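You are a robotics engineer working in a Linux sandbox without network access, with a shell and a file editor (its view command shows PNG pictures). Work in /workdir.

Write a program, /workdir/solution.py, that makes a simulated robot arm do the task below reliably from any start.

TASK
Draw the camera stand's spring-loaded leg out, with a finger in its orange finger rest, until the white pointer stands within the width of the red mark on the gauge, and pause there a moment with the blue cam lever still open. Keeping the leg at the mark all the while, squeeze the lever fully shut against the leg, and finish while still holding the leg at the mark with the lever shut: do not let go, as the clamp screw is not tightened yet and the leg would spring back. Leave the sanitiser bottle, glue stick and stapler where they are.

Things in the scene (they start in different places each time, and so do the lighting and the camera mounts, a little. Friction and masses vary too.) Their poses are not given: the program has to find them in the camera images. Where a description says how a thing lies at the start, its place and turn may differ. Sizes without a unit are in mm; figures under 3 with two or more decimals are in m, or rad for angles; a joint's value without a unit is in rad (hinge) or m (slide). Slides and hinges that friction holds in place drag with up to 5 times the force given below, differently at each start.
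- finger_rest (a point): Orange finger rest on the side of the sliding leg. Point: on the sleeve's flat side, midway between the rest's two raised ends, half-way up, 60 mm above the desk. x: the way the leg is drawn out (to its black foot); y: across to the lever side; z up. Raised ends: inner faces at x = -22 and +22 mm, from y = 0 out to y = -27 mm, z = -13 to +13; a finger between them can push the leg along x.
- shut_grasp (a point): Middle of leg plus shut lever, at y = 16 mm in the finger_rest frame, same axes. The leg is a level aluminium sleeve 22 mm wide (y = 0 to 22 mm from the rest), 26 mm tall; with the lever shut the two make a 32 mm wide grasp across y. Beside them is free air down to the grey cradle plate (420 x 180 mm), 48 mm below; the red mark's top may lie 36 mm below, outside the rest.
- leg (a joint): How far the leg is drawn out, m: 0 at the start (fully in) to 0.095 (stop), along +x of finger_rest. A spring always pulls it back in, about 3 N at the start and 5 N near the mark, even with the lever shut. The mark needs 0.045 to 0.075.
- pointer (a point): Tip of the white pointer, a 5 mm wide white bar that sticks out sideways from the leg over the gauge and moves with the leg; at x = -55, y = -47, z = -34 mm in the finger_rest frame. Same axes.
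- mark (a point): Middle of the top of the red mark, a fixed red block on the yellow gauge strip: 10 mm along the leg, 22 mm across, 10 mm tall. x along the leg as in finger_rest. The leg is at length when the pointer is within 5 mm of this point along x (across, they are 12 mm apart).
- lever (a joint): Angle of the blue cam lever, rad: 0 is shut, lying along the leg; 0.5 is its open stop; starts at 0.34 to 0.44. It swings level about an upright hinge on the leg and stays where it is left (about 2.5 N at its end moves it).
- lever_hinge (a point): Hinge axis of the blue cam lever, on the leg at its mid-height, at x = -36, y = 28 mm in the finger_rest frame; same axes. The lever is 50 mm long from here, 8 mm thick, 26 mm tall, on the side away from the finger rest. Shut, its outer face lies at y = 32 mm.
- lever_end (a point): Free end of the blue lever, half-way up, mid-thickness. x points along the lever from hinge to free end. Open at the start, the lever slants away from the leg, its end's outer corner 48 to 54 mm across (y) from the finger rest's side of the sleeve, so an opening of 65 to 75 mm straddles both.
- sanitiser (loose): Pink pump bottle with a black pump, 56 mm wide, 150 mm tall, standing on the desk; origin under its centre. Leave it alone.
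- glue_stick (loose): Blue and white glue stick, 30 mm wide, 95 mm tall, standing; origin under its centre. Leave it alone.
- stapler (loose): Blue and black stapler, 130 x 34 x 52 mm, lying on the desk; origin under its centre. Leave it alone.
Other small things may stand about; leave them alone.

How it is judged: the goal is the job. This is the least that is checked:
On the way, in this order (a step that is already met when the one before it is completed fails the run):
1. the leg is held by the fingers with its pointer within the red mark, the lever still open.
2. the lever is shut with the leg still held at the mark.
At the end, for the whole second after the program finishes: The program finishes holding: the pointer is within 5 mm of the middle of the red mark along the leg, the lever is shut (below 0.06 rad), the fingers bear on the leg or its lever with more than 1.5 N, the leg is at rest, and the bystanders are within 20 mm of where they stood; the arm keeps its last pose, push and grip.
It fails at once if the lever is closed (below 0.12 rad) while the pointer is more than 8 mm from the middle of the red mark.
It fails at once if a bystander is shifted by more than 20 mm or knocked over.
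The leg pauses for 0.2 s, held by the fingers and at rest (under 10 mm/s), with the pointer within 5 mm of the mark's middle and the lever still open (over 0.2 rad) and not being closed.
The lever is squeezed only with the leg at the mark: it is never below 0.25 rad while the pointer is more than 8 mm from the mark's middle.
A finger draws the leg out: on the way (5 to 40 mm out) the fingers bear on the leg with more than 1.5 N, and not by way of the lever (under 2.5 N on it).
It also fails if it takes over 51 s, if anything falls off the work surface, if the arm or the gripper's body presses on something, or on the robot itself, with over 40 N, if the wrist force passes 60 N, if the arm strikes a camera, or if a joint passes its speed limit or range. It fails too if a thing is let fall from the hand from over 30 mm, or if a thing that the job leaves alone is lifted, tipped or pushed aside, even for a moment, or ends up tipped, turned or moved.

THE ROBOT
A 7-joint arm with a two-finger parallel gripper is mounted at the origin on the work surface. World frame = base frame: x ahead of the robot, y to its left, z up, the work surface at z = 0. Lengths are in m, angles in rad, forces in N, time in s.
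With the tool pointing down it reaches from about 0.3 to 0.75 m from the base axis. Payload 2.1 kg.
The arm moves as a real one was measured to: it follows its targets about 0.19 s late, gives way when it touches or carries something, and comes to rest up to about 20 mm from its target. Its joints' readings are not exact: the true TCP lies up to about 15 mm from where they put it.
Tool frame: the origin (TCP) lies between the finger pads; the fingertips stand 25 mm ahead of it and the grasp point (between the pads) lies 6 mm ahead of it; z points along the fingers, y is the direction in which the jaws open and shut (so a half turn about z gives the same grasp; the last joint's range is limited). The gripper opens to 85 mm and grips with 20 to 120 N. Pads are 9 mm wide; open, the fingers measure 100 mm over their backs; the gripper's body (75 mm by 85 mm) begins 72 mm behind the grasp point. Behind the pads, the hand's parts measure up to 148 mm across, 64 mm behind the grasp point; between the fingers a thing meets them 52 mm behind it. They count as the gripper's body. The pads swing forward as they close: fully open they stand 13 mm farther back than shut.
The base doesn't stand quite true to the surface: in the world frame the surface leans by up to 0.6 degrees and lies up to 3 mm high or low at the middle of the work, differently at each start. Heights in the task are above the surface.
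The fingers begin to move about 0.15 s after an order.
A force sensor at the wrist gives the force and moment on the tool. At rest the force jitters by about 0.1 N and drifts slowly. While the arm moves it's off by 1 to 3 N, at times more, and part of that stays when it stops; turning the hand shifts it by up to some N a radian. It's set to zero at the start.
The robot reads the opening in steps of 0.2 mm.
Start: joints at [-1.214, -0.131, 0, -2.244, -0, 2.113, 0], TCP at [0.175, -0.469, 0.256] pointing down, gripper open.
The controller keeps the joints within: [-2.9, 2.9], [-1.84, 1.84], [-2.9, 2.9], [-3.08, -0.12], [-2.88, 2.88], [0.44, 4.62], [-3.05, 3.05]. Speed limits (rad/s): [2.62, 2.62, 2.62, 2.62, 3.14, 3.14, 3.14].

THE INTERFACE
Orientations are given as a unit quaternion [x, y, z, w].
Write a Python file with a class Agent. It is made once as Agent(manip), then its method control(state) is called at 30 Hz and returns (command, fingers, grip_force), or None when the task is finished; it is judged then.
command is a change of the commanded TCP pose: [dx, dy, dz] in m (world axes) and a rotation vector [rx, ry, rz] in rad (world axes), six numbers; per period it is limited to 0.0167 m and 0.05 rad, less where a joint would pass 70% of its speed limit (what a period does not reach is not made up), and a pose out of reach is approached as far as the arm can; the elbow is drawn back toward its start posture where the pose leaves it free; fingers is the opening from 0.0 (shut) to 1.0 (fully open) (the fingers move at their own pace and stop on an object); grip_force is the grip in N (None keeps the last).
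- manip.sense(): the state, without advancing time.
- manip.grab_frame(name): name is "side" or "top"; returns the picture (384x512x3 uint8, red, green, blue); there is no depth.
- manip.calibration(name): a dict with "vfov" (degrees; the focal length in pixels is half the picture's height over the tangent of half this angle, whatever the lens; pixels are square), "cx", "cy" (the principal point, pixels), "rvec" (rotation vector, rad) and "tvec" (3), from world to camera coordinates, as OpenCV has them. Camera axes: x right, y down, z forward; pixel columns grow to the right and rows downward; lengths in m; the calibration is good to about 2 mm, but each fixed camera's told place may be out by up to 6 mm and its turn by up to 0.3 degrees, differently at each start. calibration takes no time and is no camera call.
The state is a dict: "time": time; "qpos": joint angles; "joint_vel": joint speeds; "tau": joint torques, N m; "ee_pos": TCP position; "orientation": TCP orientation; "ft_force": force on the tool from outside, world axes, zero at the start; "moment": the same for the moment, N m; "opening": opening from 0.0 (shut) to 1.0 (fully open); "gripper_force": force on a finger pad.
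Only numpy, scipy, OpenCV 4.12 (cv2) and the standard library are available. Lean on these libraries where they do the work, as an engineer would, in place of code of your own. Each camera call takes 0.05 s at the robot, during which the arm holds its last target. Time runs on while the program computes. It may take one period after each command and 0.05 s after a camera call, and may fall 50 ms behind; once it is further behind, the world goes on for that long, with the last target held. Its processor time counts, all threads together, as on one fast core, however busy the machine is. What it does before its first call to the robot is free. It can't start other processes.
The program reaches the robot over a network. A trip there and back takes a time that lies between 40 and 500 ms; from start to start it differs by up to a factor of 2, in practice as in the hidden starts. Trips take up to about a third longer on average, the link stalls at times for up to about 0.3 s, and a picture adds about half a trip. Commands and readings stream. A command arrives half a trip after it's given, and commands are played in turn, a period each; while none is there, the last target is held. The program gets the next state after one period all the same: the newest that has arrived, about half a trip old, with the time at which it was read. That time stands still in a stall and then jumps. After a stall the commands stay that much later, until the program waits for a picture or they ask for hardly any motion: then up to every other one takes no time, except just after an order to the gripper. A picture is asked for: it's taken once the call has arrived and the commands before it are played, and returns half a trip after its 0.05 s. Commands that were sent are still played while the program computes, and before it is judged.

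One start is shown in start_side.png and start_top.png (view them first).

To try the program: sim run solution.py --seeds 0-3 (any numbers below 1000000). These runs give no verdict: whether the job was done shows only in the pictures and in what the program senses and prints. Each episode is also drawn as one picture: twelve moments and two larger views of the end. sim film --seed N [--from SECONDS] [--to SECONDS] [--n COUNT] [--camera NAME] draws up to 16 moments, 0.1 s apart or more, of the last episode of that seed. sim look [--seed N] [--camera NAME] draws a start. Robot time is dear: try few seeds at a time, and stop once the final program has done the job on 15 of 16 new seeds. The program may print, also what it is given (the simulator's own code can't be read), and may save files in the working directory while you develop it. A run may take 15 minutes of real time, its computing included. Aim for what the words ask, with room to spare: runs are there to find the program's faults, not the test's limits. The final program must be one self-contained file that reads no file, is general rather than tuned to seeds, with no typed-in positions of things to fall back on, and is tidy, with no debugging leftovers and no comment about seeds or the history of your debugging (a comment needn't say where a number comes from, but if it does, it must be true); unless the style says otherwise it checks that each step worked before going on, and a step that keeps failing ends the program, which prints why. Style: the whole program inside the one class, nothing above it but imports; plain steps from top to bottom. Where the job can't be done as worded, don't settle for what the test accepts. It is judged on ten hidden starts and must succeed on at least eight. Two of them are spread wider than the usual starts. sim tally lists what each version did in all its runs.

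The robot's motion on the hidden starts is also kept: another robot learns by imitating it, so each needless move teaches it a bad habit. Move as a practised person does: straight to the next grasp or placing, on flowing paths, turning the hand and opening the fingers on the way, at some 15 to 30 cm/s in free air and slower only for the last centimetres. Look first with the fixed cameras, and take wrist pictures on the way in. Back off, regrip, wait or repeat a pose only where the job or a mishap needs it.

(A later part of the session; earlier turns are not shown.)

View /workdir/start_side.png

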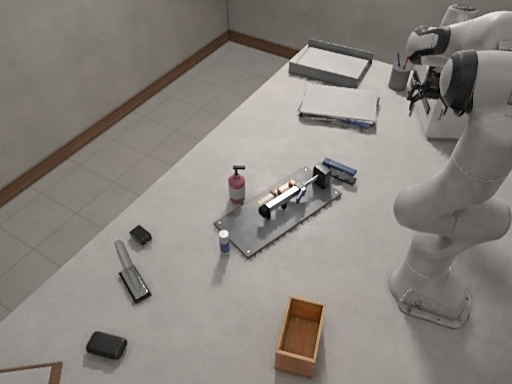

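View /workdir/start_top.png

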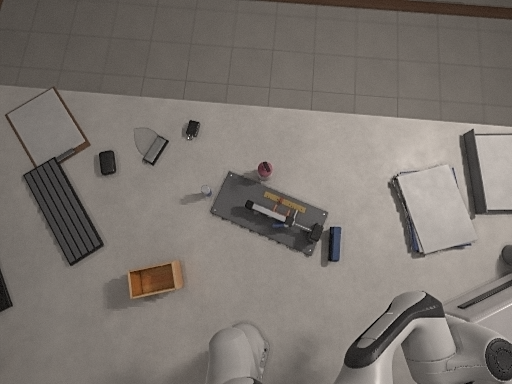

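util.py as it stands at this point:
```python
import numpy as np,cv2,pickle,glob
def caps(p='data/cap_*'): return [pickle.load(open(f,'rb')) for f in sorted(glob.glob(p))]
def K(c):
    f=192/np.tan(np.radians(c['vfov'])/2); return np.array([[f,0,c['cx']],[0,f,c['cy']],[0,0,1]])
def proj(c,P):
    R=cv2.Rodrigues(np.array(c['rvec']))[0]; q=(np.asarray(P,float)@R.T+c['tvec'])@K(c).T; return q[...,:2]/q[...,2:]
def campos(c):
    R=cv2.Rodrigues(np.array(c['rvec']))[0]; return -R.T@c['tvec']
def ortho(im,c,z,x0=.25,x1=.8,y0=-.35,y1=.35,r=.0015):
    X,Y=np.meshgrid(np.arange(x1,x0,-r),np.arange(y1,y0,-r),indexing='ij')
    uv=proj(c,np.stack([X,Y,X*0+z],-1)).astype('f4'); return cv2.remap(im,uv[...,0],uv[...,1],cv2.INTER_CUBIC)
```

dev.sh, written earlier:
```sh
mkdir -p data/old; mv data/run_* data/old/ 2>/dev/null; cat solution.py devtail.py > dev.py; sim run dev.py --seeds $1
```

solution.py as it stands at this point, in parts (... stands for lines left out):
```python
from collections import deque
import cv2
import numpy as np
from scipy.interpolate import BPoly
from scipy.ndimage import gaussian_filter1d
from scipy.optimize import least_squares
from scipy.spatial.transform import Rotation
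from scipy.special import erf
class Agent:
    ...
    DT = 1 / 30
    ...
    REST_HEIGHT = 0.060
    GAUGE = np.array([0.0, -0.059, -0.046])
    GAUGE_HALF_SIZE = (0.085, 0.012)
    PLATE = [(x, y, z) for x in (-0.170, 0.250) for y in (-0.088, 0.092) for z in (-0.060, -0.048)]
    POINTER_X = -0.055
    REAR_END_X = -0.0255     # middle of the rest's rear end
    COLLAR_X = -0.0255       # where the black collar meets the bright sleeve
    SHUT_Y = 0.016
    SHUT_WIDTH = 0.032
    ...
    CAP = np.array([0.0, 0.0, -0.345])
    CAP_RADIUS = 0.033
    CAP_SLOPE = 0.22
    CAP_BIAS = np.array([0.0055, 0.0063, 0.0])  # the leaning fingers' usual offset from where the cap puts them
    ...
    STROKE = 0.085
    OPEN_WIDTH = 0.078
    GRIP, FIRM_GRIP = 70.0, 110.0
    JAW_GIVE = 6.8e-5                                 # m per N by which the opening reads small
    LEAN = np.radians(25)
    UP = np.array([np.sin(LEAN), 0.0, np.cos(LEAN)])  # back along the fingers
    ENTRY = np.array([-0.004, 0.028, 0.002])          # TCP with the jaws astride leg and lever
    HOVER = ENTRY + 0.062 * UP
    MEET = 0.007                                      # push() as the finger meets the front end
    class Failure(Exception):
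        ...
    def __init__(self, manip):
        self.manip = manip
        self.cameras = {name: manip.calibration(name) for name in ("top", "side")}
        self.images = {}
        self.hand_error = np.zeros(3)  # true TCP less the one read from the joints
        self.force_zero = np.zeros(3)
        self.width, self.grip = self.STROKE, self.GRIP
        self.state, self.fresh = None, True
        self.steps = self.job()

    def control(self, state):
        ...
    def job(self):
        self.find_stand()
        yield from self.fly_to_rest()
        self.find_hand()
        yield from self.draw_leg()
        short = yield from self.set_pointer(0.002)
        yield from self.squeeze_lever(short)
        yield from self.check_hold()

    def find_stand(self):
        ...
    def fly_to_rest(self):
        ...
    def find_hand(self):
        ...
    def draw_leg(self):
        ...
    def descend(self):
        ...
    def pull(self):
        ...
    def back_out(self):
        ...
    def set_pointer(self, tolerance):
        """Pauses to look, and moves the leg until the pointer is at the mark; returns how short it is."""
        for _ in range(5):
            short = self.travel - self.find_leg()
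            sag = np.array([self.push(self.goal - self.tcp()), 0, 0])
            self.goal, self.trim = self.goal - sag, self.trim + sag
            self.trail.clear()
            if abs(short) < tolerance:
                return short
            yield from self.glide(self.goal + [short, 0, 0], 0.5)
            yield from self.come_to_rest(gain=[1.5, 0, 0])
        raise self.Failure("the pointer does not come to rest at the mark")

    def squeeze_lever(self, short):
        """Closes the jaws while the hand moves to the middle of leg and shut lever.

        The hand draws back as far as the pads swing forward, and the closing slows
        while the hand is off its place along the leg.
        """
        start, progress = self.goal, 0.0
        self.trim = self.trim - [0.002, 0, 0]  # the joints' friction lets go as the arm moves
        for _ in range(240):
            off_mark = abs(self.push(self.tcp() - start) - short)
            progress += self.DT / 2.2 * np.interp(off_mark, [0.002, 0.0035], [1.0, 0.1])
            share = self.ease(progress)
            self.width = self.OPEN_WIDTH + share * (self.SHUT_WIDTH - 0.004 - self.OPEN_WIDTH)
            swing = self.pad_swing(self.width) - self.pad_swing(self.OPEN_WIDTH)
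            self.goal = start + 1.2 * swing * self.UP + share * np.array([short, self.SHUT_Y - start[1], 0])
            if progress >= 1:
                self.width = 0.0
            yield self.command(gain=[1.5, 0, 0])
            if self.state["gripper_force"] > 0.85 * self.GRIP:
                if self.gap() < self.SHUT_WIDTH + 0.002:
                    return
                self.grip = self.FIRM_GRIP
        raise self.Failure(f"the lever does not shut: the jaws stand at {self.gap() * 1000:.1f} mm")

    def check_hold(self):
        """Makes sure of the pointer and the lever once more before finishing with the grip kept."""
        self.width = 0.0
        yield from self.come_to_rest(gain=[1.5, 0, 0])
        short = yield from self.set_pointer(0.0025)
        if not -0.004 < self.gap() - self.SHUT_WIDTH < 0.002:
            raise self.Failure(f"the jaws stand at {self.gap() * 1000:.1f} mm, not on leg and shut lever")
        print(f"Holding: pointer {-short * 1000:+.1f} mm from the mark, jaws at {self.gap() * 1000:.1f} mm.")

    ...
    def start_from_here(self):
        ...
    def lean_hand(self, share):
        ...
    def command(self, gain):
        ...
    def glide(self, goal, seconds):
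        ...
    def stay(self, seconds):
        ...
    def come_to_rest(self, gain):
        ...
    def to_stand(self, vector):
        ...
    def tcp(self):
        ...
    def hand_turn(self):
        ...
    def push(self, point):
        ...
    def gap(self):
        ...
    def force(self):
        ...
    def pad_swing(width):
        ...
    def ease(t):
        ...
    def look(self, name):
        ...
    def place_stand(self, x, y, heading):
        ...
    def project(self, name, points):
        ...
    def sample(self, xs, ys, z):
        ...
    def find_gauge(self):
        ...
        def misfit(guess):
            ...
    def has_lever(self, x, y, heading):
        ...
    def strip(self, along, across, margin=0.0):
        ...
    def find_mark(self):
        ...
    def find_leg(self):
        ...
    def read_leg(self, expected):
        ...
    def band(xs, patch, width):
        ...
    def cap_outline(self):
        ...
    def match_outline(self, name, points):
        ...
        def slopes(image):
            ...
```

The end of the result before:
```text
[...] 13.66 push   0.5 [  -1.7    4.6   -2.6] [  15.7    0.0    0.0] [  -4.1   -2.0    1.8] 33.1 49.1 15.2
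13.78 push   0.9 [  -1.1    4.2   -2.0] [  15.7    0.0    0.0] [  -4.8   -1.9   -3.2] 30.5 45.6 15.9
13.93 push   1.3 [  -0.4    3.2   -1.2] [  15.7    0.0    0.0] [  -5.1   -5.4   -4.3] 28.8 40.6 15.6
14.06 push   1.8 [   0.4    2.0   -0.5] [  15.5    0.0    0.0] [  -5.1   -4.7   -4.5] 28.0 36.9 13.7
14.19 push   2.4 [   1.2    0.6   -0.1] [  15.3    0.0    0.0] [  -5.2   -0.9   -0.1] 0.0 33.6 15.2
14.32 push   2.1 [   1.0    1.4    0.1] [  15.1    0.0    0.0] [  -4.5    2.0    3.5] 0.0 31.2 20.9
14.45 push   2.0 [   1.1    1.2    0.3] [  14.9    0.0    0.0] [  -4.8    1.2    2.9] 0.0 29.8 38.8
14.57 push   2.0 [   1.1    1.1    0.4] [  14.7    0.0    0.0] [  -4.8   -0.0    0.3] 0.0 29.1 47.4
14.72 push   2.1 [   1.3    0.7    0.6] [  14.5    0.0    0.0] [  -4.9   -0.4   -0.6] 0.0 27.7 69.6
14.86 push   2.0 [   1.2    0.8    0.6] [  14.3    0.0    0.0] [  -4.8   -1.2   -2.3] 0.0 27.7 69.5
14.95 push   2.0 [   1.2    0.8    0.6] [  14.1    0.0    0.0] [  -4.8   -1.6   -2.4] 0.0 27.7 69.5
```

```bash
cd /workdir; python3 - <<'E'
s=open('solution.py').read()
def rep(a,b):
    global s
    assert s.count(a)==1,a
    s=s.replace(a,b)
rep('''        yield from self.squeeze_lever(short)
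        yield from self.check_hold()
''','''        drift = yield from self.squeeze_lever(short)
        short = yield from self.check_hold()
        print(f"Holding: pointer {-short * 1000:+.1f} mm from the mark (at most {drift * 1000:.1f} mm "
              f"while squeezing), jaws at {self.gap() * 1000:.1f} mm.")
''')
rep('''        print(f"Holding: pointer {-short * 1000:+.1f} mm from the mark, jaws at {self.gap() * 1000:.1f} mm.")\n''','        return short\n')
rep("start, progress = self.goal, 0.0","start, progress, drift = self.goal, 0.0, 0.0")
rep("            progress += self.DT / 2.2","            drift = max(drift, off_mark)\n            progress += self.DT / 2.2")
rep("+ 0.002:\n                    return\n","+ 0.002:\n                    return drift\n")
rep("while the hand is off its place along the leg.\n","while the hand is off its place along the leg. Returns how far off it got.\n")
rep("        self.force_zero = np.zeros(3)\n","")
open('solution.py','w').write(s)
E
cat solution.py
```

```text
from collections import deque

import cv2
import numpy as np
from scipy.interpolate import BPoly
from scipy.ndimage import gaussian_filter1d
from scipy.optimize import least_squares
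from scipy.spatial.transform import Rotation
from scipy.special import erf


class Agent:
    """Draws the stand's leg out to the red mark and squeezes its lever shut.

    Positions are in metres in the stand frame: the finger_rest frame with the leg fully in.
    The hand leans toward the leg's foot. One finger then pushes on the rest's front end
    while the other's tip reaches back over the short lever, and the top camera sees the
    pointer past the wrist. Each step is a generator of commands, one per control period.
    """

    DT = 1 / 30

    # The stand.
    REST_HEIGHT = 0.060
    GAUGE = np.array([0.0, -0.059, -0.046])
    GAUGE_HALF_SIZE = (0.085, 0.012)
    PLATE = [(x, y, z) for x in (-0.170, 0.250) for y in (-0.088, 0.092) for z in (-0.060, -0.048)]
    POINTER_X = -0.055
    REAR_END_X = -0.0255     # middle of the rest's rear end
    COLLAR_X = -0.0255       # where the black collar meets the bright sleeve
    SHUT_Y = 0.016
    SHUT_WIDTH = 0.032

    # The round dark cap on top of the wrist, in the frame of the last link but one.
    CAP = np.array([0.0, 0.0, -0.345])
    CAP_RADIUS = 0.033
    CAP_SLOPE = 0.22
    CAP_BIAS = np.array([0.0055, 0.0063, 0.0])  # the leaning fingers' usual offset from where the cap puts them

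    # The grasp.
    STROKE = 0.085
    OPEN_WIDTH = 0.078
    GRIP, FIRM_GRIP = 70.0, 110.0
    JAW_GIVE = 6.8e-5                                 # m per N by which the opening reads small
    LEAN = np.radians(25)
    UP = np.array([np.sin(LEAN), 0.0, np.cos(LEAN)])  # back along the fingers
    ENTRY = np.array([-0.004, 0.028, 0.002])          # TCP with the jaws astride leg and lever
    HOVER = ENTRY + 0.062 * UP
    MEET = 0.007                                      # push() as the finger meets the front end

    class Failure(Exception):
        """A step could not be done."""

    def __init__(self, manip):
        self.manip = manip
        self.cameras = {name: manip.calibration(name) for name in ("top", "side")}
        self.images = {}
        self.hand_error = np.zeros(3)  # true TCP less the one read from the joints
        self.width, self.grip = self.STROKE, self.GRIP
        self.state, self.fresh = None, True
        self.steps = self.job()

    def control(self, state):
        self.fresh = self.state is None or state["time"] > self.state["time"]
        self.state = state
        try:
            return next(self.steps, None)
        except self.Failure as why:
            print(f"Stopped: {why}.")
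            return None

    # ---------------------------------------------------------------- the job

    def job(self):
        self.find_stand()
        yield from self.fly_to_rest()
        self.find_hand()
        yield from self.draw_leg()
        short = yield from self.set_pointer(0.002)
        drift = yield from self.squeeze_lever(short)
        short = yield from self.check_hold()
        print(f"Holding: pointer {-short * 1000:+.1f} mm from the mark (at most {drift * 1000:.1f} mm "
              f"while squeezing), jaws at {self.gap() * 1000:.1f} mm.")

    def find_stand(self):
        """Sets the stand frame, and how far the leg has to be drawn."""
        for _ in range(3):
            self.look("top")
            if self.find_gauge():
                self.travel = self.find_mark() - self.POINTER_X
                if 0.040 < self.travel < 0.080:
                    return
        raise self.Failure("the gauge and its red mark are not to be seen")

    def fly_to_rest(self):
        """One curve to just above the rest, turning the hand and setting the jaws on the way."""
        self.start_from_here()
        curve = BPoly(np.array([self.goal, self.HOVER + 0.12 * self.UP, self.HOVER])[:, None], [0, 1])
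        path = curve(np.linspace(0, 1, 200))
        arc = np.r_[0, np.cumsum(np.linalg.norm(np.diff(path, axis=0), axis=1))]
        done = speed = 0.0
        while done < arc[-1]:
            speed = min(speed + 0.6 * self.DT, 0.27, np.sqrt(0.7 * (arc[-1] - done)))
            done += speed * self.DT
            share = self.ease(done / arc[-1])
            self.goal = np.array([np.interp(done, arc, axis) for axis in path.T])
            self.width = self.STROKE + share * (self.OPEN_WIDTH - self.STROKE)
            self.lean_hand(share)
            yield self.command(gain=0.0)
        yield from self.stay(0.15)

    def find_hand(self):
        """Measures where the hand truly is beside the stand, from the wrist cap in both cameras."""
        for _ in range(3):
            rows, shifts = [], []
            for name in ("side", "top"):
                self.look(name)
                cap = self.cap_outline()
                cap_shift, cap_score = self.match_outline(name, cap)
                plate_shift, plate_score = self.match_outline(name, self.PLATE)
                if name == "top":  # the stand frame comes from this camera
                    plate_shift, plate_score = 0.0, 1.0
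                if cap_score > 0.55 and plate_score > 0.3:
                    middle = cap.mean(axis=0)
                    rows.append((self.project(name, middle + 0.001 * np.eye(3)) - self.project(name, middle)).T)
                    shifts.append(cap_shift - plate_shift)
            if rows:
                rows.append(0.06 * np.eye(3))  # what the cameras leave open stays near zero
                error = np.linalg.lstsq(np.vstack(rows), np.r_[np.hstack(shifts), 0, 0, 0], rcond=None)[0] / 1000
                if np.linalg.norm(error) < 0.03:
                    self.hand_error = error + self.CAP_BIAS
                    return
        raise self.Failure("the hand is not to be seen above the stand")

    def draw_leg(self):
        """Puts a finger in the rest and pulls; if it lands on something or slips, aims beside that."""
        seen_error = self.hand_error
        for aim in ([0, 0, 0], [-0.008, -0.004, 0], [0.005, 0.008, 0]):
            self.hand_error = seen_error - aim
            if (yield from self.descend()) and (yield from self.pull()):
                return
            yield from self.back_out()
        raise self.Failure("the finger does not take hold in the rest")

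    def descend(self):
        """Slides the fingers in along their length; returns whether they met nothing."""
        self.start_from_here()
        self.force_zero = self.to_stand(self.state["ft_force"])
        height = (self.goal - self.ENTRY) @ self.UP
        aside = self.goal - self.ENTRY - height * self.UP
        speed = 0.0
        for period in range(240):
            share = self.ease(period * self.DT / 0.6)
            off_line = np.linalg.norm(np.cross(self.tcp() - self.ENTRY, self.UP))
            # Slowest where the fingertips pass the top of the leg, and slower still if off the line there.
            pace = np.interp(height, [0.0, 0.010, 0.021, 0.034, 0.046], [0.025, 0.04, 0.018, 0.018, 0.055])
            if 0.026 < height < 0.036:
                pace *= np.interp(off_line, [0.005, 0.008], [1.0, 0.25])
            speed += np.clip(pace - speed, -0.3 * self.DT, 0.3 * self.DT)
            height = max(height - speed * self.DT, 0.0)
            self.goal = self.ENTRY + height * self.UP + (1 - share) * aside
            self.lean_hand(share)
            yield self.command(gain=1.2)
            if self.force() @ self.UP > 6.0:
                return False
            if (self.tcp() - self.ENTRY) @ self.UP < 0.012:
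                return True
        return False

    def pull(self):
        """Pulls the leg to about the mark; returns whether the spring bears on the finger.

        The arm gives way to the spring, so this tends to end some millimetres short. It also
        tends to stray outward, so the finger is steered toward the sleeve as it sets off.
        """
        self.goal, self.trim = self.goal + self.trim, np.zeros(3)
        along = self.MEET + self.travel - self.push(self.ENTRY)
        yield from self.glide(self.ENTRY + [along, 0.006, 0], [1.6, 0.5, 0.5])
        yield from self.come_to_rest(gain=0.0)
        return self.force()[0] < -1.5

    def back_out(self):
        self.goal = self.tcp()
        yield from self.glide(self.goal + (self.HOVER - self.goal)[2] / self.UP[2] * self.UP, 0.7)
        yield from self.glide(self.HOVER, 0.6)
        yield from self.stay(0.6)

    def set_pointer(self, tolerance):
        """Pauses to look, and moves the leg until the pointer is at the mark; returns how short it is."""
        for _ in range(5):
            short = self.travel - self.find_leg()
            sag = np.array([self.push(self.goal - self.tcp()), 0, 0])
            self.goal, self.trim = self.goal - sag, self.trim + sag
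            self.trail.clear()
            if abs(short) < tolerance:
                return short
            yield from self.glide(self.goal + [short, 0, 0], 0.5)
            yield from self.come_to_rest(gain=[1.5, 0, 0])
        raise self.Failure("the pointer does not come to rest at the mark")

    def squeeze_lever(self, short):
        """Closes the jaws while the hand moves to the middle of leg and shut lever.

        The hand draws back as far as the pads swing forward, and the closing slows
        while the hand is off its place along the leg. Returns how far off it got.
        """
        start, progress, drift = self.goal, 0.0, 0.0
        self.trim = self.trim - [0.002, 0, 0]  # the joints' friction lets go as the arm moves
        for _ in range(240):
            off_mark = abs(self.push(self.tcp() - start) - short)
            drift = max(drift, off_mark)
            progress += self.DT / 2.2 * np.interp(off_mark, [0.002, 0.0035], [1.0, 0.1])
            share = self.ease(progress)
            self.width = self.OPEN_WIDTH + share * (self.SHUT_WIDTH - 0.004 - self.OPEN_WIDTH)
            swing = self.pad_swing(self.width) - self.pad_swing(self.OPEN_WIDTH)
            self.goal = start + 1.2 * swing * self.UP + share * np.array([short, self.SHUT_Y - start[1], 0])
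            if progress >= 1:
                self.width = 0.0
            yield self.command(gain=[1.5, 0, 0])
            if self.state["gripper_force"] > 0.85 * self.GRIP:
                if self.gap() < self.SHUT_WIDTH + 0.002:
                    return drift
                self.grip = self.FIRM_GRIP
        raise self.Failure(f"the lever does not shut: the jaws stand at {self.gap() * 1000:.1f} mm")

    def check_hold(self):
        """Makes sure of the pointer and the lever once more before finishing with the grip kept."""
        self.width = 0.0
        yield from self.come_to_rest(gain=[1.5, 0, 0])
        short = yield from self.set_pointer(0.0025)
        if not -0.004 < self.gap() - self.SHUT_WIDTH < 0.002:
            raise self.Failure(f"the jaws stand at {self.gap() * 1000:.1f} mm, not on leg and shut lever")
        return short

    # ---------------------------------------------------------------- the arm

    def start_from_here(self):
        """Takes the arm's present pose as the goal from which the next move starts."""
        self.goal = self.tcp()
        self.turn = self.first_turn = self.hand_turn()
        self.sent = (self.goal, self.turn)
        self.trim = np.zeros(3)
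        self.trail = deque(maxlen=24)

    def lean_hand(self, share):
        full = Rotation.from_euler("y", np.pi + self.LEAN) * self.first_turn.inv()
        self.turn = Rotation.from_rotvec(share * full.as_rotvec()) * self.first_turn

    def command(self, gain):
        """One period's command: the goal, plus a trim that makes up for friction and load.

        The readings come late by a varying time, so they are compared with the nearest of
        the goals sent 0.33 to 0.8 s ago. Small errors across the leg are let be.
        """
        self.trail.append(self.goal)
        errors = np.array(self.trail)[:max(len(self.trail) - 10, 1)] - self.tcp()
        error = errors[np.argmin(np.linalg.norm(errors, axis=1))]
        error[0] = self.push(error)
        error[1:] -= np.clip(error[1:], -0.0015, 0.0015)
        if self.fresh:
            self.trim = np.clip(self.trim + np.multiply(gain, error) * self.DT, -0.03, 0.03)
        target = self.goal + self.trim
        shift = self.axes.apply(target - self.sent[0])
        twist = self.axes.apply((self.turn * self.sent[1].inv()).as_rotvec())
        self.sent = (target, self.turn)
        return np.r_[shift, twist], self.width / self.STROKE, self.grip

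    def glide(self, goal, seconds):
        """Eases over to the goal in the given time, which may differ by axis."""
        start = self.goal
        for period in range(1, round(np.max(seconds) / self.DT) + 1):
            self.goal = start + self.ease(np.divide(period * self.DT, seconds)) * (goal - start)
            yield self.command(gain=0.0)

    def stay(self, seconds):
        for _ in range(round(seconds / self.DT)):
            yield self.command(gain=0.0)

    def come_to_rest(self, gain):
        """Waits until the hand is still along the leg and, with the trim on, near its goal."""
        recent = deque(maxlen=5)
        for period in range(90):
            yield self.command(gain)
            if self.fresh:
                recent.append(self.push(self.tcp() - self.goal))
            if period > 10 and len(recent) == recent.maxlen and np.ptp(recent) < 0.0007:
                if not np.any(gain) or abs(recent[-1]) < 0.0015:
                    return

    def to_stand(self, vector):
        return self.axes.inv().apply(vector)

    def tcp(self):
        return self.to_stand(self.state["ee_pos"] - self.origin) + self.hand_error

    def hand_turn(self):
        return self.axes.inv() * Rotation.from_quat(self.state["orientation"])

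    def push(self, point):
        """How far along the leg the leaning finger stands, with the TCP at this point."""
        return point[0] - point[2] * np.tan(self.LEAN)

    def gap(self):
        return self.state["opening"] * self.STROKE + self.JAW_GIVE * self.state["gripper_force"]

    def force(self):
        return self.to_stand(self.state["ft_force"]) - self.force_zero

    @staticmethod
    def pad_swing(width):
        """How far the pads stand ahead of their links' pivots."""
        return np.sqrt(0.057 ** 2 - (width / 2 - 0.006) ** 2)

    @staticmethod
    def ease(t):
        t = np.clip(t, 0, 1)
        return t * t * (3 - 2 * t)

    # ---------------------------------------------------------------- the cameras

    def look(self, name):
        self.images[name] = self.manip.grab_frame(name).astype(np.float32)
        self.state = self.manip.sense()

    def place_stand(self, x, y, heading):
        """Sets the stand frame from the world position of the gauge's middle."""
        self.axes = Rotation.from_euler("z", heading)
        self.origin = np.array([x, y, self.REST_HEIGHT]) - self.axes.apply(self.GAUGE * [1, 1, 0])

    def project(self, name, points):
        camera = self.cameras[name]
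        world = self.axes.apply(np.reshape(points, (-1, 3))) + self.origin
        seen = Rotation.from_rotvec(camera["rvec"]).apply(world) + camera["tvec"]
        focal = len(self.images[name]) / 2 / np.tan(np.radians(camera["vfov"]) / 2)
        return focal * seen[:, :2] / seen[:, 2:] + [camera["cx"], camera["cy"]]

    def sample(self, xs, ys, z):
        """The top picture's red, green and blue on a level grid; a row for each y."""
        grid = np.stack(np.broadcast_arrays(xs[None], ys[:, None], z), axis=-1)
        pixels = self.project("top", grid).reshape(len(ys), len(xs), 2).astype(np.float32)
        return cv2.split(np.maximum(cv2.remap(self.images["top"], pixels, None, cv2.INTER_CUBIC), 0))

    def find_gauge(self):
        """Places the stand frame on the yellow strip that has the blue lever beside it."""
        cell = 0.004
        xs, ys = np.arange(0.2, 0.92, cell), np.arange(-0.5, 0.5, cell)
        self.place_stand(0, 0, 0)
        red, green, blue = self.sample(xs, ys + self.GAUGE[1], self.GAUGE[2])
        yellow = np.clip((red - blue) / (red + green + blue + 30), -0.05, 0.2)
        dx, dy = np.meshgrid(*[np.arange(-28, 29) * cell] * 2)
        found = []
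        for angle in np.radians(np.arange(0, 180, 5)):
            along = dx * np.cos(angle) + dy * np.sin(angle)
            across = dy * np.cos(angle) - dx * np.sin(angle)
            strip = self.strip(along, across)
            rim = self.strip(along, across, margin=0.016) - strip
            match = cv2.filter2D(yellow, -1, strip / strip.sum() - rim / rim.sum())
            for _ in range(3):
                _, score, _, (column, row) = cv2.minMaxLoc(match)
                cv2.circle(match, (column, row), 20, 0, -1)
                if score > 0.03:
                    poses = [(xs[column], ys[row], heading) for heading in (angle, angle + np.pi)]
                    found += [(score, *pose) for pose in poses if self.has_lever(*pose)]
        if not found:
            return False

        _, x, y, heading = max(found)
        self.place_stand(x, y, heading)
        xs, ys = np.arange(-0.1, 0.1, 0.001), np.arange(-0.02, 0.02, 0.001)
        red, green, blue = self.sample(xs, ys + self.GAUGE[1], self.GAUGE[2])
        yellow = (red - blue) / (red + green + blue + 150)

        def misfit(guess):
            x0, y0, skew, contrast, ground = guess
            along, across = xs[None] - x0, ys[:, None] - y0
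            return (contrast * self.strip(along + skew * across, across - skew * along) + ground - yellow).ravel()

        x0, y0, skew, _, _ = least_squares(misfit, [0, 0, 0, yellow.max(), 0], x_scale="jac").x
        x, y, _ = self.origin + self.axes.apply(self.GAUGE + [x0, y0, 0])
        self.place_stand(x, y, heading + skew)
        return True

    def has_lever(self, x, y, heading):
        self.place_stand(x, y, heading)
        red, green, blue = self.sample(np.arange(-0.015, 0.011, 0.002), np.arange(0.034, 0.048, 0.002), 0.006)
        return np.mean((blue - red) / (red + green + blue + 30)) > 0.018

    def strip(self, along, across, margin=0.0):
        """The gauge's shape, grown by a margin and blurred about as the camera blurs it."""
        length, width = np.add(self.GAUGE_HALF_SIZE, margin)
        return (1 + erf((length - abs(along)) / 0.004)) * (1 + erf((width - abs(across)) / 0.004)) / 4

    def find_mark(self):
        xs = np.arange(-0.035, 0.045, 0.0002)
        red, green, _ = self.sample(xs, np.arange(-0.067, -0.051, 0.001), -0.038)
        return self.band(xs, red - green * np.median(red / (green + 1)), 0.010)

    def find_leg(self):
        """How far the leg is out, by its pointer, its rest and its collar.

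        Two of them must agree; where the wrist hides the others, the pointer must agree with the arm.
        """
        for _ in range(3):
            self.look("top")
            expected = self.push(self.tcp()) - self.MEET
            legs = self.read_leg(expected)
            close = legs[abs(legs - np.median(legs)) < 0.002]
            if len(close) > 1:
                return close.mean()
            if abs(legs[0] - expected) < 0.006:
                return legs[0]
        raise self.Failure("the leg is not to be seen where the finger should have drawn it")

    def read_leg(self, expected):
        xs = expected + np.arange(-0.02, 0.02, 0.0002)
        _, _, white = self.sample(xs + self.POINTER_X, np.arange(-0.044, -0.024, 0.001), -0.033)
        red, _, blue = self.sample(xs + self.REAR_END_X, np.arange(-0.020, -0.004, 0.001), 0.005)
        _, sleeve, _ = self.sample(xs + self.COLLAR_X, np.arange(0.004, 0.018, 0.001), 0.014)
        rise = gaussian_filter1d(sleeve.mean(axis=0), 12, order=1)
        return np.array([self.band(xs, white, 0.005), self.band(xs, red - blue, 0.008), xs[np.argmax(rise)]])

    @staticmethod
    def band(xs, patch, width):
        """The x of the clearest bright band of about this width across the patch."""
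        profile, sigma = patch.mean(axis=0), width / 2 / (xs[1] - xs[0])
        return xs[np.argmax(gaussian_filter1d(profile, 0.7 * sigma) - gaussian_filter1d(profile, 2 * sigma))]

    def cap_outline(self):
        angles = np.linspace(0, 2 * np.pi, 32, endpoint=False)
        rim = self.CAP_RADIUS * np.c_[np.cos(angles), np.sin(angles), self.CAP_SLOPE * np.cos(angles)]
        link = self.hand_turn() * Rotation.from_euler("z", -self.state["qpos"][6])
        return self.tcp() + link.apply(self.CAP + rim)

    def match_outline(self, name, points):
        """By how many pixels a dark convex thing lies off its expected place, and the fit (0 to 1)."""
        zoom, reach = 4, 12
        pixels = self.project(name, points)
        corner = np.floor(pixels.min(axis=0)).astype(int) - 3
        size = np.ceil(pixels.max(axis=0)).astype(int) + 3 - corner
        shape = np.zeros(size[::-1] * zoom, np.float32)
        hull = cv2.convexHull(np.round(((pixels - corner + 0.5) * zoom - 0.5) * 16).astype(np.int32))
        cv2.fillConvexPoly(shape, hull, 1.0, shift=4)
        grey = np.log(self.images[name].mean(axis=2) + 15)
        crop = cv2.getRectSubPix(grey, (size + 2 * reach).tolist(), (corner + (size - 1) / 2).tolist())
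        crop = cv2.resize(crop, None, fx=zoom, fy=zoom, interpolation=cv2.INTER_CUBIC)

        def slopes(image):
            return np.dstack(np.gradient(cv2.GaussianBlur(image, (0, 0), zoom / 2))) * zoom

        seen, wanted = slopes(crop), -slopes(shape)
        seen /= np.hypot(np.linalg.norm(seen, axis=2, keepdims=True), 0.15)
        wanted /= np.linalg.norm(wanted, axis=2).sum()
        _, score, _, best = cv2.minMaxLoc(cv2.matchTemplate(seen, wanted, cv2.TM_CCORR))
        return np.array(best) / zoom - reach, score
```

```bash
cd /workdir; python3 - <<'E'
s=open('solution.py').read()
a='''                plate_shift, plate_score = self.match_outline(name, self.PLATE)
                if name == "top":  # the stand frame comes from this camera
                    plate_shift, plate_score = 0.0, 1.0
'''
b='''                # The stand frame comes from the top camera; the side one sees the stand a little off it.
                plate_shift, plate_score = self.match_outline(name, self.PLATE) if name == "side" else (0.0, 1.0)
'''
assert a in s;open('solution.py','w').write(s.replace(a,b))
E
sim run solution.py --seeds 100-107
```

```text
seed 100: ran (15.68 s, 0.1 s of it while the program computed)
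  peaks (forces smoothed over 0.04 s; joint_speed as a share of its limit): {'wrist_N': 6.26, 'joint_speed': 0.47}
  printed:
    Holding: pointer +0.5 mm from the mark (at most 1.7 mm while squeezing), jaws at 32.3 mm.
seed 101: ran (17.83 s, 0.23 s of it while the program computed)
  peaks (forces smoothed over 0.04 s; joint_speed as a share of its limit): {'wrist_N': 8.17, 'joint_speed': 0.46}
  printed:
    Holding: pointer -0.4 mm from the mark (at most 0.7 mm while squeezing), jaws at 32.5 mm.
seed 102: ran (16.47 s, 0.17 s of it while the program computed)
  peaks (forces smoothed over 0.04 s; joint_speed as a share of its limit): {'wrist_N': 6.25, 'joint_speed': 0.44}
  printed:
    Holding: pointer +0.9 mm from the mark (at most 1.1 mm while squeezing), jaws at 32.1 mm.
seed 103: ran (17.56 s, 0.14 s of it while the program computed)
  peaks (forces smoothed over 0.04 s; joint_speed as a share of its limit): {'wrist_N': 6.87, 'joint_speed': 0.37}
  printed:
    Holding: pointer -2.3 mm from the mark (at most 1.8 mm while squeezing), jaws at 31.8 mm.
seed 104: ran (16.01 s, 0.21 s of it while the program computed)
  peaks (forces smoothed over 0.04 s; joint_speed as a share of its limit): {'wrist_N': 6.2, 'joint_speed': 0.47}
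  printed:
    Holding: pointer +1.0 mm from the mark (at most 1.9 mm while squeezing), jaws at 32.5 mm.
seed 105: ran (17.6 s, 0.19 s of it while the program computed)
  peaks (forces smoothed over 0.04 s; joint_speed as a share of its limit): {'wrist_N': 7.68, 'joint_speed': 0.51}
  printed:
    Holding: pointer +0.1 mm from the mark (at most 1.2 mm while squeezing), jaws at 32.7 mm.
seed 106: ran (15.81 s, 0.22 s of it while the program computed)
  peaks (forces smoothed over 0.04 s; joint_speed as a share of its limit): {'wrist_N': 7.3, 'joint_speed': 0.54}
  printed:
    Holding: pointer -1.0 mm from the mark (at most 2.0 mm while squeezing), jaws at 32.1 mm.
seed 107: ran (17.46 s, 0.18 s of it while the program computed)
  peaks (forces smoothed over 0.04 s; joint_speed as a share of its limit): {'wrist_N': 6.1, 'joint_speed': 0.42}
  printed:
    Holding: pointer -0.4 mm from the mark (at most 1.8 mm while squeezing), jaws at 32.3 mm.
seed 100 drawn, picture: /workdir/pics/film_60_100.png
seed 101 drawn, picture: /workdir/pics/film_60_101.png
seed 102 drawn, picture: /workdir/pics/film_60_102.png
seed 103 drawn, picture: /workdir/pics/film_60_103.png
seed 104 drawn, picture: /workdir/pics/film_60_104.png
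seed 105 drawn, picture: /workdir/pics/film_60_105.png
seed 106 drawn, picture: /workdir/pics/film_60_106.png
seed 107 drawn, picture: /workdir/pics/film_60_107.png
8 run
```

```bash
cd /workdir; sim run solution.py --seeds 108-115 | grep -v drawn; python3 - <<'E'
import cv2,glob,numpy as np
t=[]
for s in range(100,116):
    im=cv2.imread(glob.glob('pics/film_*_%d.png'%s)[0])[675:,:600]
    h=cv2.cvtColor(im,cv2.COLOR_BGR2HSV);m=((h[...,0]>18)&(h[...,0]<32)&(h[...,1]>95)).astype('f4');m[:110]=0;m[300:]=0;m[:,:215]=0;m[:,420:]=0
    _,_,_,(x,y)=cv2.minMaxLoc(cv2.GaussianBlur(m,(0,0),5))
    c=cv2.resize(im[y-40:y+50,x-60:x+60],None,fx=4,fy=4,interpolation=cv2.INTER_CUBIC);cv2.putText(c,str(s),(5,25),0,.8,(0,255,255),2);t.append(c)
cv2.imwrite('z.png',np.vstack([np.hstack(t[i:i+4]) for i in range(0,16,4)]))
E
```

View /workdir/z.png

View /workdir/pics/film_60_103.png

```text
seed 108: ran (18.04 s, 0.17 s of it while the program computed)
  peaks (forces smoothed over 0.04 s; joint_speed as a share of its limit): {'wrist_N': 5.68, 'joint_speed': 0.49}
  printed:
    Holding: pointer +0.8 mm from the mark (at most 1.4 mm while squeezing), jaws at 32.7 mm.
seed 109: ran (17.28 s, 0.17 s of it while the program computed)
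  peaks (forces smoothed over 0.04 s; joint_speed as a share of its limit): {'wrist_N': 5.94, 'joint_speed': 0.42}
  printed:
    Holding: pointer +1.0 mm from the mark (at most 1.4 mm while squeezing), jaws at 32.7 mm.
seed 110: ran (18.32 s, 0.16 s of it while the program computed)
  peaks (forces smoothed over 0.04 s; joint_speed as a share of its limit): {'wrist_N': 5.81, 'joint_speed': 0.48}
  printed:
    Holding: pointer -0.1 mm from the mark (at most 0.7 mm while squeezing), jaws at 32.7 mm.
seed 111: ran (16.52 s, 0.17 s of it while the program computed)
  peaks (forces smoothed over 0.04 s; joint_speed as a share of its limit): {'wrist_N': 7.97, 'joint_speed': 0.4}
  printed:
    Holding: pointer -0.4 mm from the mark (at most 0.9 mm while squeezing), jaws at 32.7 mm.
seed 112: ran (16.61 s, 0.17 s of it while the program computed)
  peaks (forces smoothed over 0.04 s; joint_speed as a share of its limit): {'wrist_N': 5.84, 'joint_speed': 0.49}
  printed:
    Holding: pointer +0.8 mm from the mark (at most 0.8 mm while squeezing), jaws at 31.8 mm.
seed 113: ran (17.96 s, 0.09 s of it while the program computed)
  peaks (forces smoothed over 0.04 s; joint_speed as a share of its limit): {'wrist_N': 9.05, 'joint_speed': 0.47}
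  printed:
    Holding: pointer -2.3 mm from the mark (at most 4.2 mm while squeezing), jaws at 32.5 mm.
seed 114: ran (15.86 s, 0.09 s of it while the program computed)
  peaks (forces smoothed over 0.04 s; joint_speed as a share of its limit): {'wrist_N': 6.79, 'joint_speed': 0.47}
  printed:
    Holding: pointer -0.1 mm from the mark (at most 1.7 mm while squeezing), jaws at 32.5 mm.
seed 115: ran (19.78 s, 0.09 s of it while the program computed)
  peaks (forces smoothed over 0.04 s; joint_speed as a share of its limit): {'wrist_N': 9.2, 'joint_speed': 0.43}
  printed:
    Holding: pointer -2.3 mm from the mark (at most 5.3 mm while squeezing), jaws at 32.7 mm.
8 run
```

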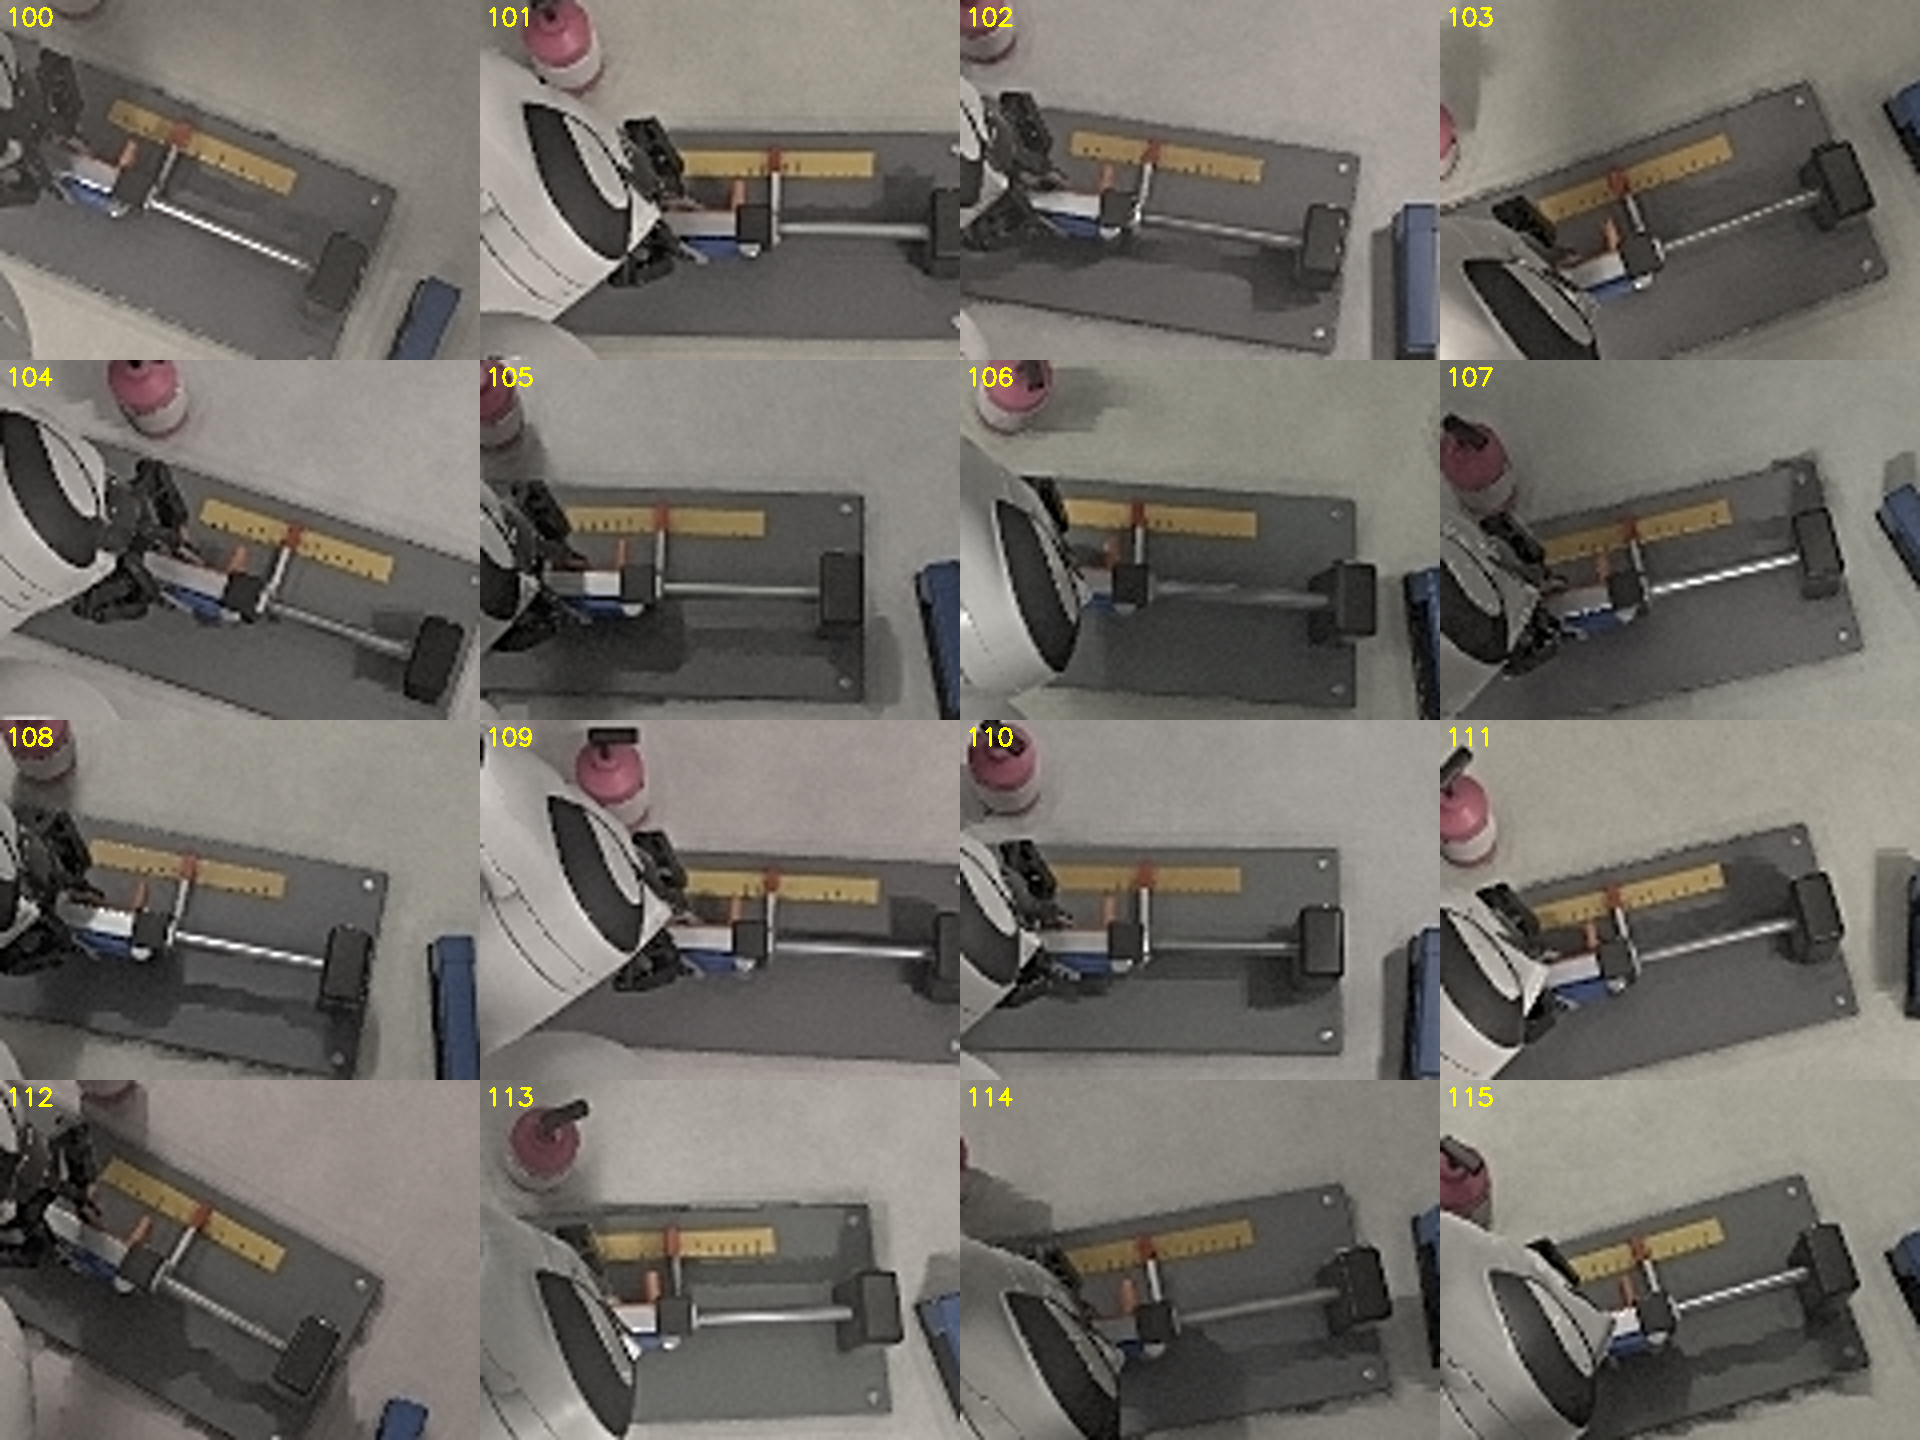

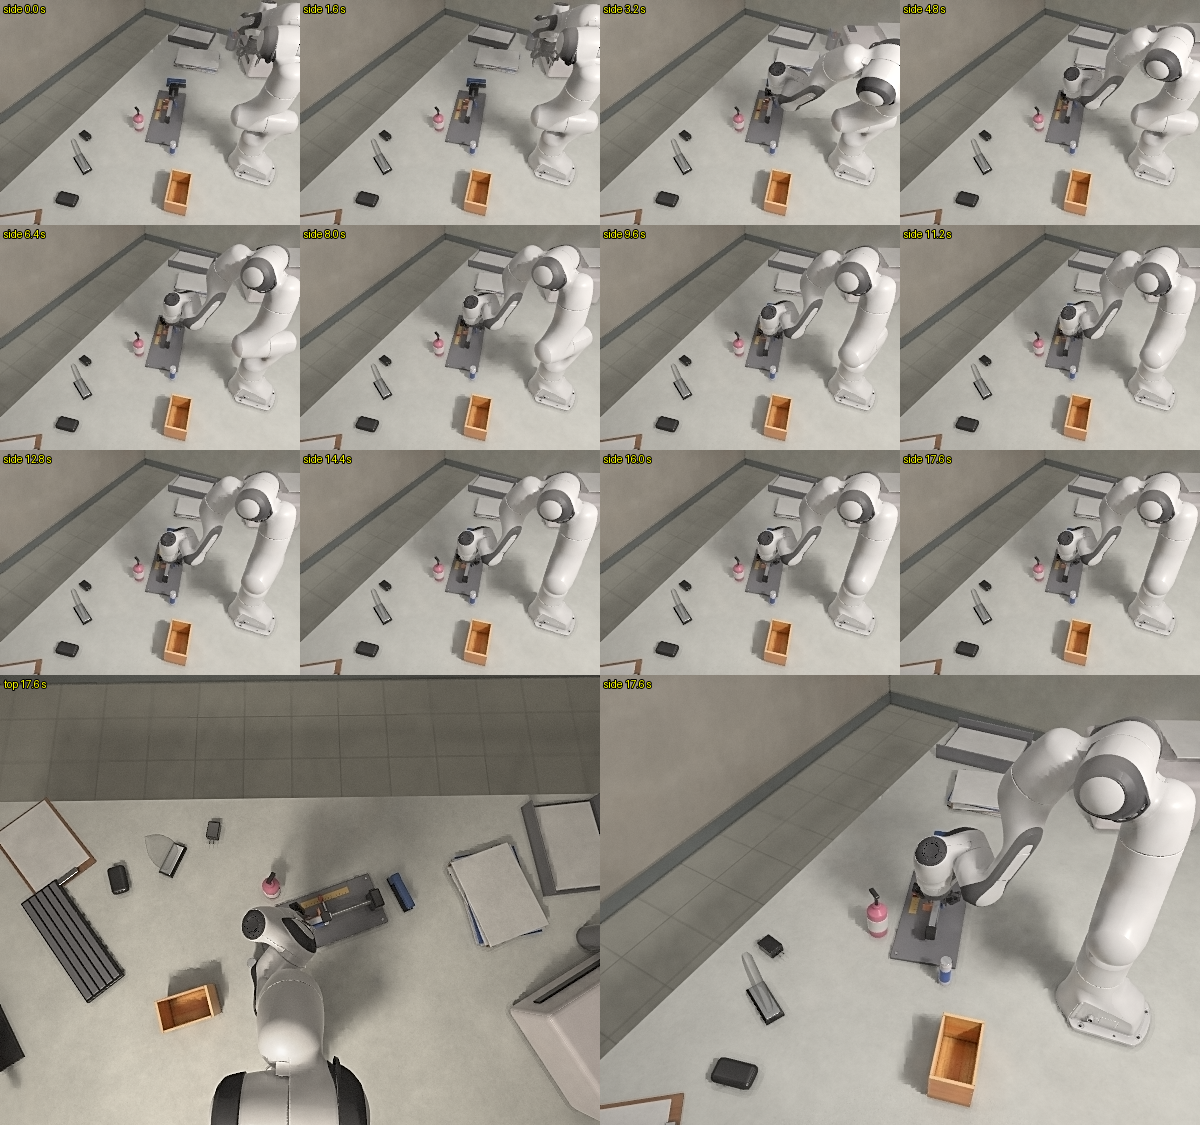

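```bash
cd /workdir; cp solution.py v1.py; bash dev.sh 113 | grep -v drawn; cat solution.py devtail.py > dev.py; sim run dev.py --seeds 115 | grep -v drawn; python3 show.py; cat > a13.py <<'E'
from util import *
from scipy.spatial.transform import Rotation as Ro
np.set_printoptions(precision=1,suppress=True,linewidth=220,formatter={'float':'{:6.1f}'.format})
for d in caps('data/run*'):
  S=[l for l in d['log'] if l['ph'][:3] in('squ','che')];F=Ro.from_euler('z',d['pose'][1]).inv()
  for l in S[::4]:
    e=(l['tcp']-l['ref'])*1e3;p=(l['tcp']-S[0]['ref'])*1e3
    print('%5.2f'%l['time'],'push %5.1f'%(p[0]-p[2]*.466),'A %.1f'%(l['tcp'][1]*1e3-l['opening']*42.5),e,'%.1f'%(l['trim'][0]*1e3),l['f'],np.degrees(F.apply((Ro.from_quat(l['orientation'])*Ro.from_quat(l['q']).inv()).as_rotvec())),'%.1f %.1f %.1f'%(l['w']*1e3,l['opening']*85,l['gripper_force']))
  print()
E
python3 a13.py
```

```text
seed 113: stopped at 0.52 s: the program stopped with an error, or used up its computing time (0.52 s)
  peaks (forces smoothed over 0.04 s; joint_speed as a share of its limit): {'wrist_N': 0.04, 'joint_speed': 0.0}
  printed:
    Traceback (most recent call last):
      File "/workdir/dev.py", line 475, in control
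        s.log.append(dict(s.state,ref=s.goal.copy(),trim=s.trim.copy(),tcp=s.tcp(),f=s.force(),w=s.width,ph=g.gi_code.co_name if g else '',q=(s.axes*s.turn).as_quat()))
                                                                                     ~~~~~~~^^
      File "/workdir/dev.py", line 306, in force
        return self.to_stand(self.state["ft_force"]) - self.force_zero
                                                       ^^^^^^^^^^^^^^^
    AttributeError: 'Agent' object has no attribute 'force_zero'
1 run
seed 115: stopped at 0.59 s: the program stopped with an error, or used up its computing time (0.59 s)
  peaks (forces smoothed over 0.04 s; joint_speed as a share of its limit): {'wrist_N': 0.05, 'joint_speed': 0.0}
  printed:
    Traceback (most recent call last):
      File "/workdir/dev.py", line 475, in control
        s.log.append(dict(s.state,ref=s.goal.copy(),trim=s.trim.copy(),tcp=s.tcp(),f=s.force(),w=s.width,ph=g.gi_code.co_name if g else '',q=(s.axes*s.turn).as_quat()))
                                                                                     ~~~~~~~^^
      File "/workdir/dev.py", line 306, in force
        return self.to_stand(self.state["ft_force"]) - self.force_zero
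                                                       ^^^^^^^^^^^^^^^
    AttributeError: 'Agent' object has no attribute 'force_zero'
1 run
Traceback (most recent call last):
  File "/workdir/show.py", line 18, in <module>
    cv2.imwrite('z.png',np.vstack(rows)[...,::-1])
                        ~~~~~~~~~^^^^^^
ValueError: need at least one array to concatenate
```

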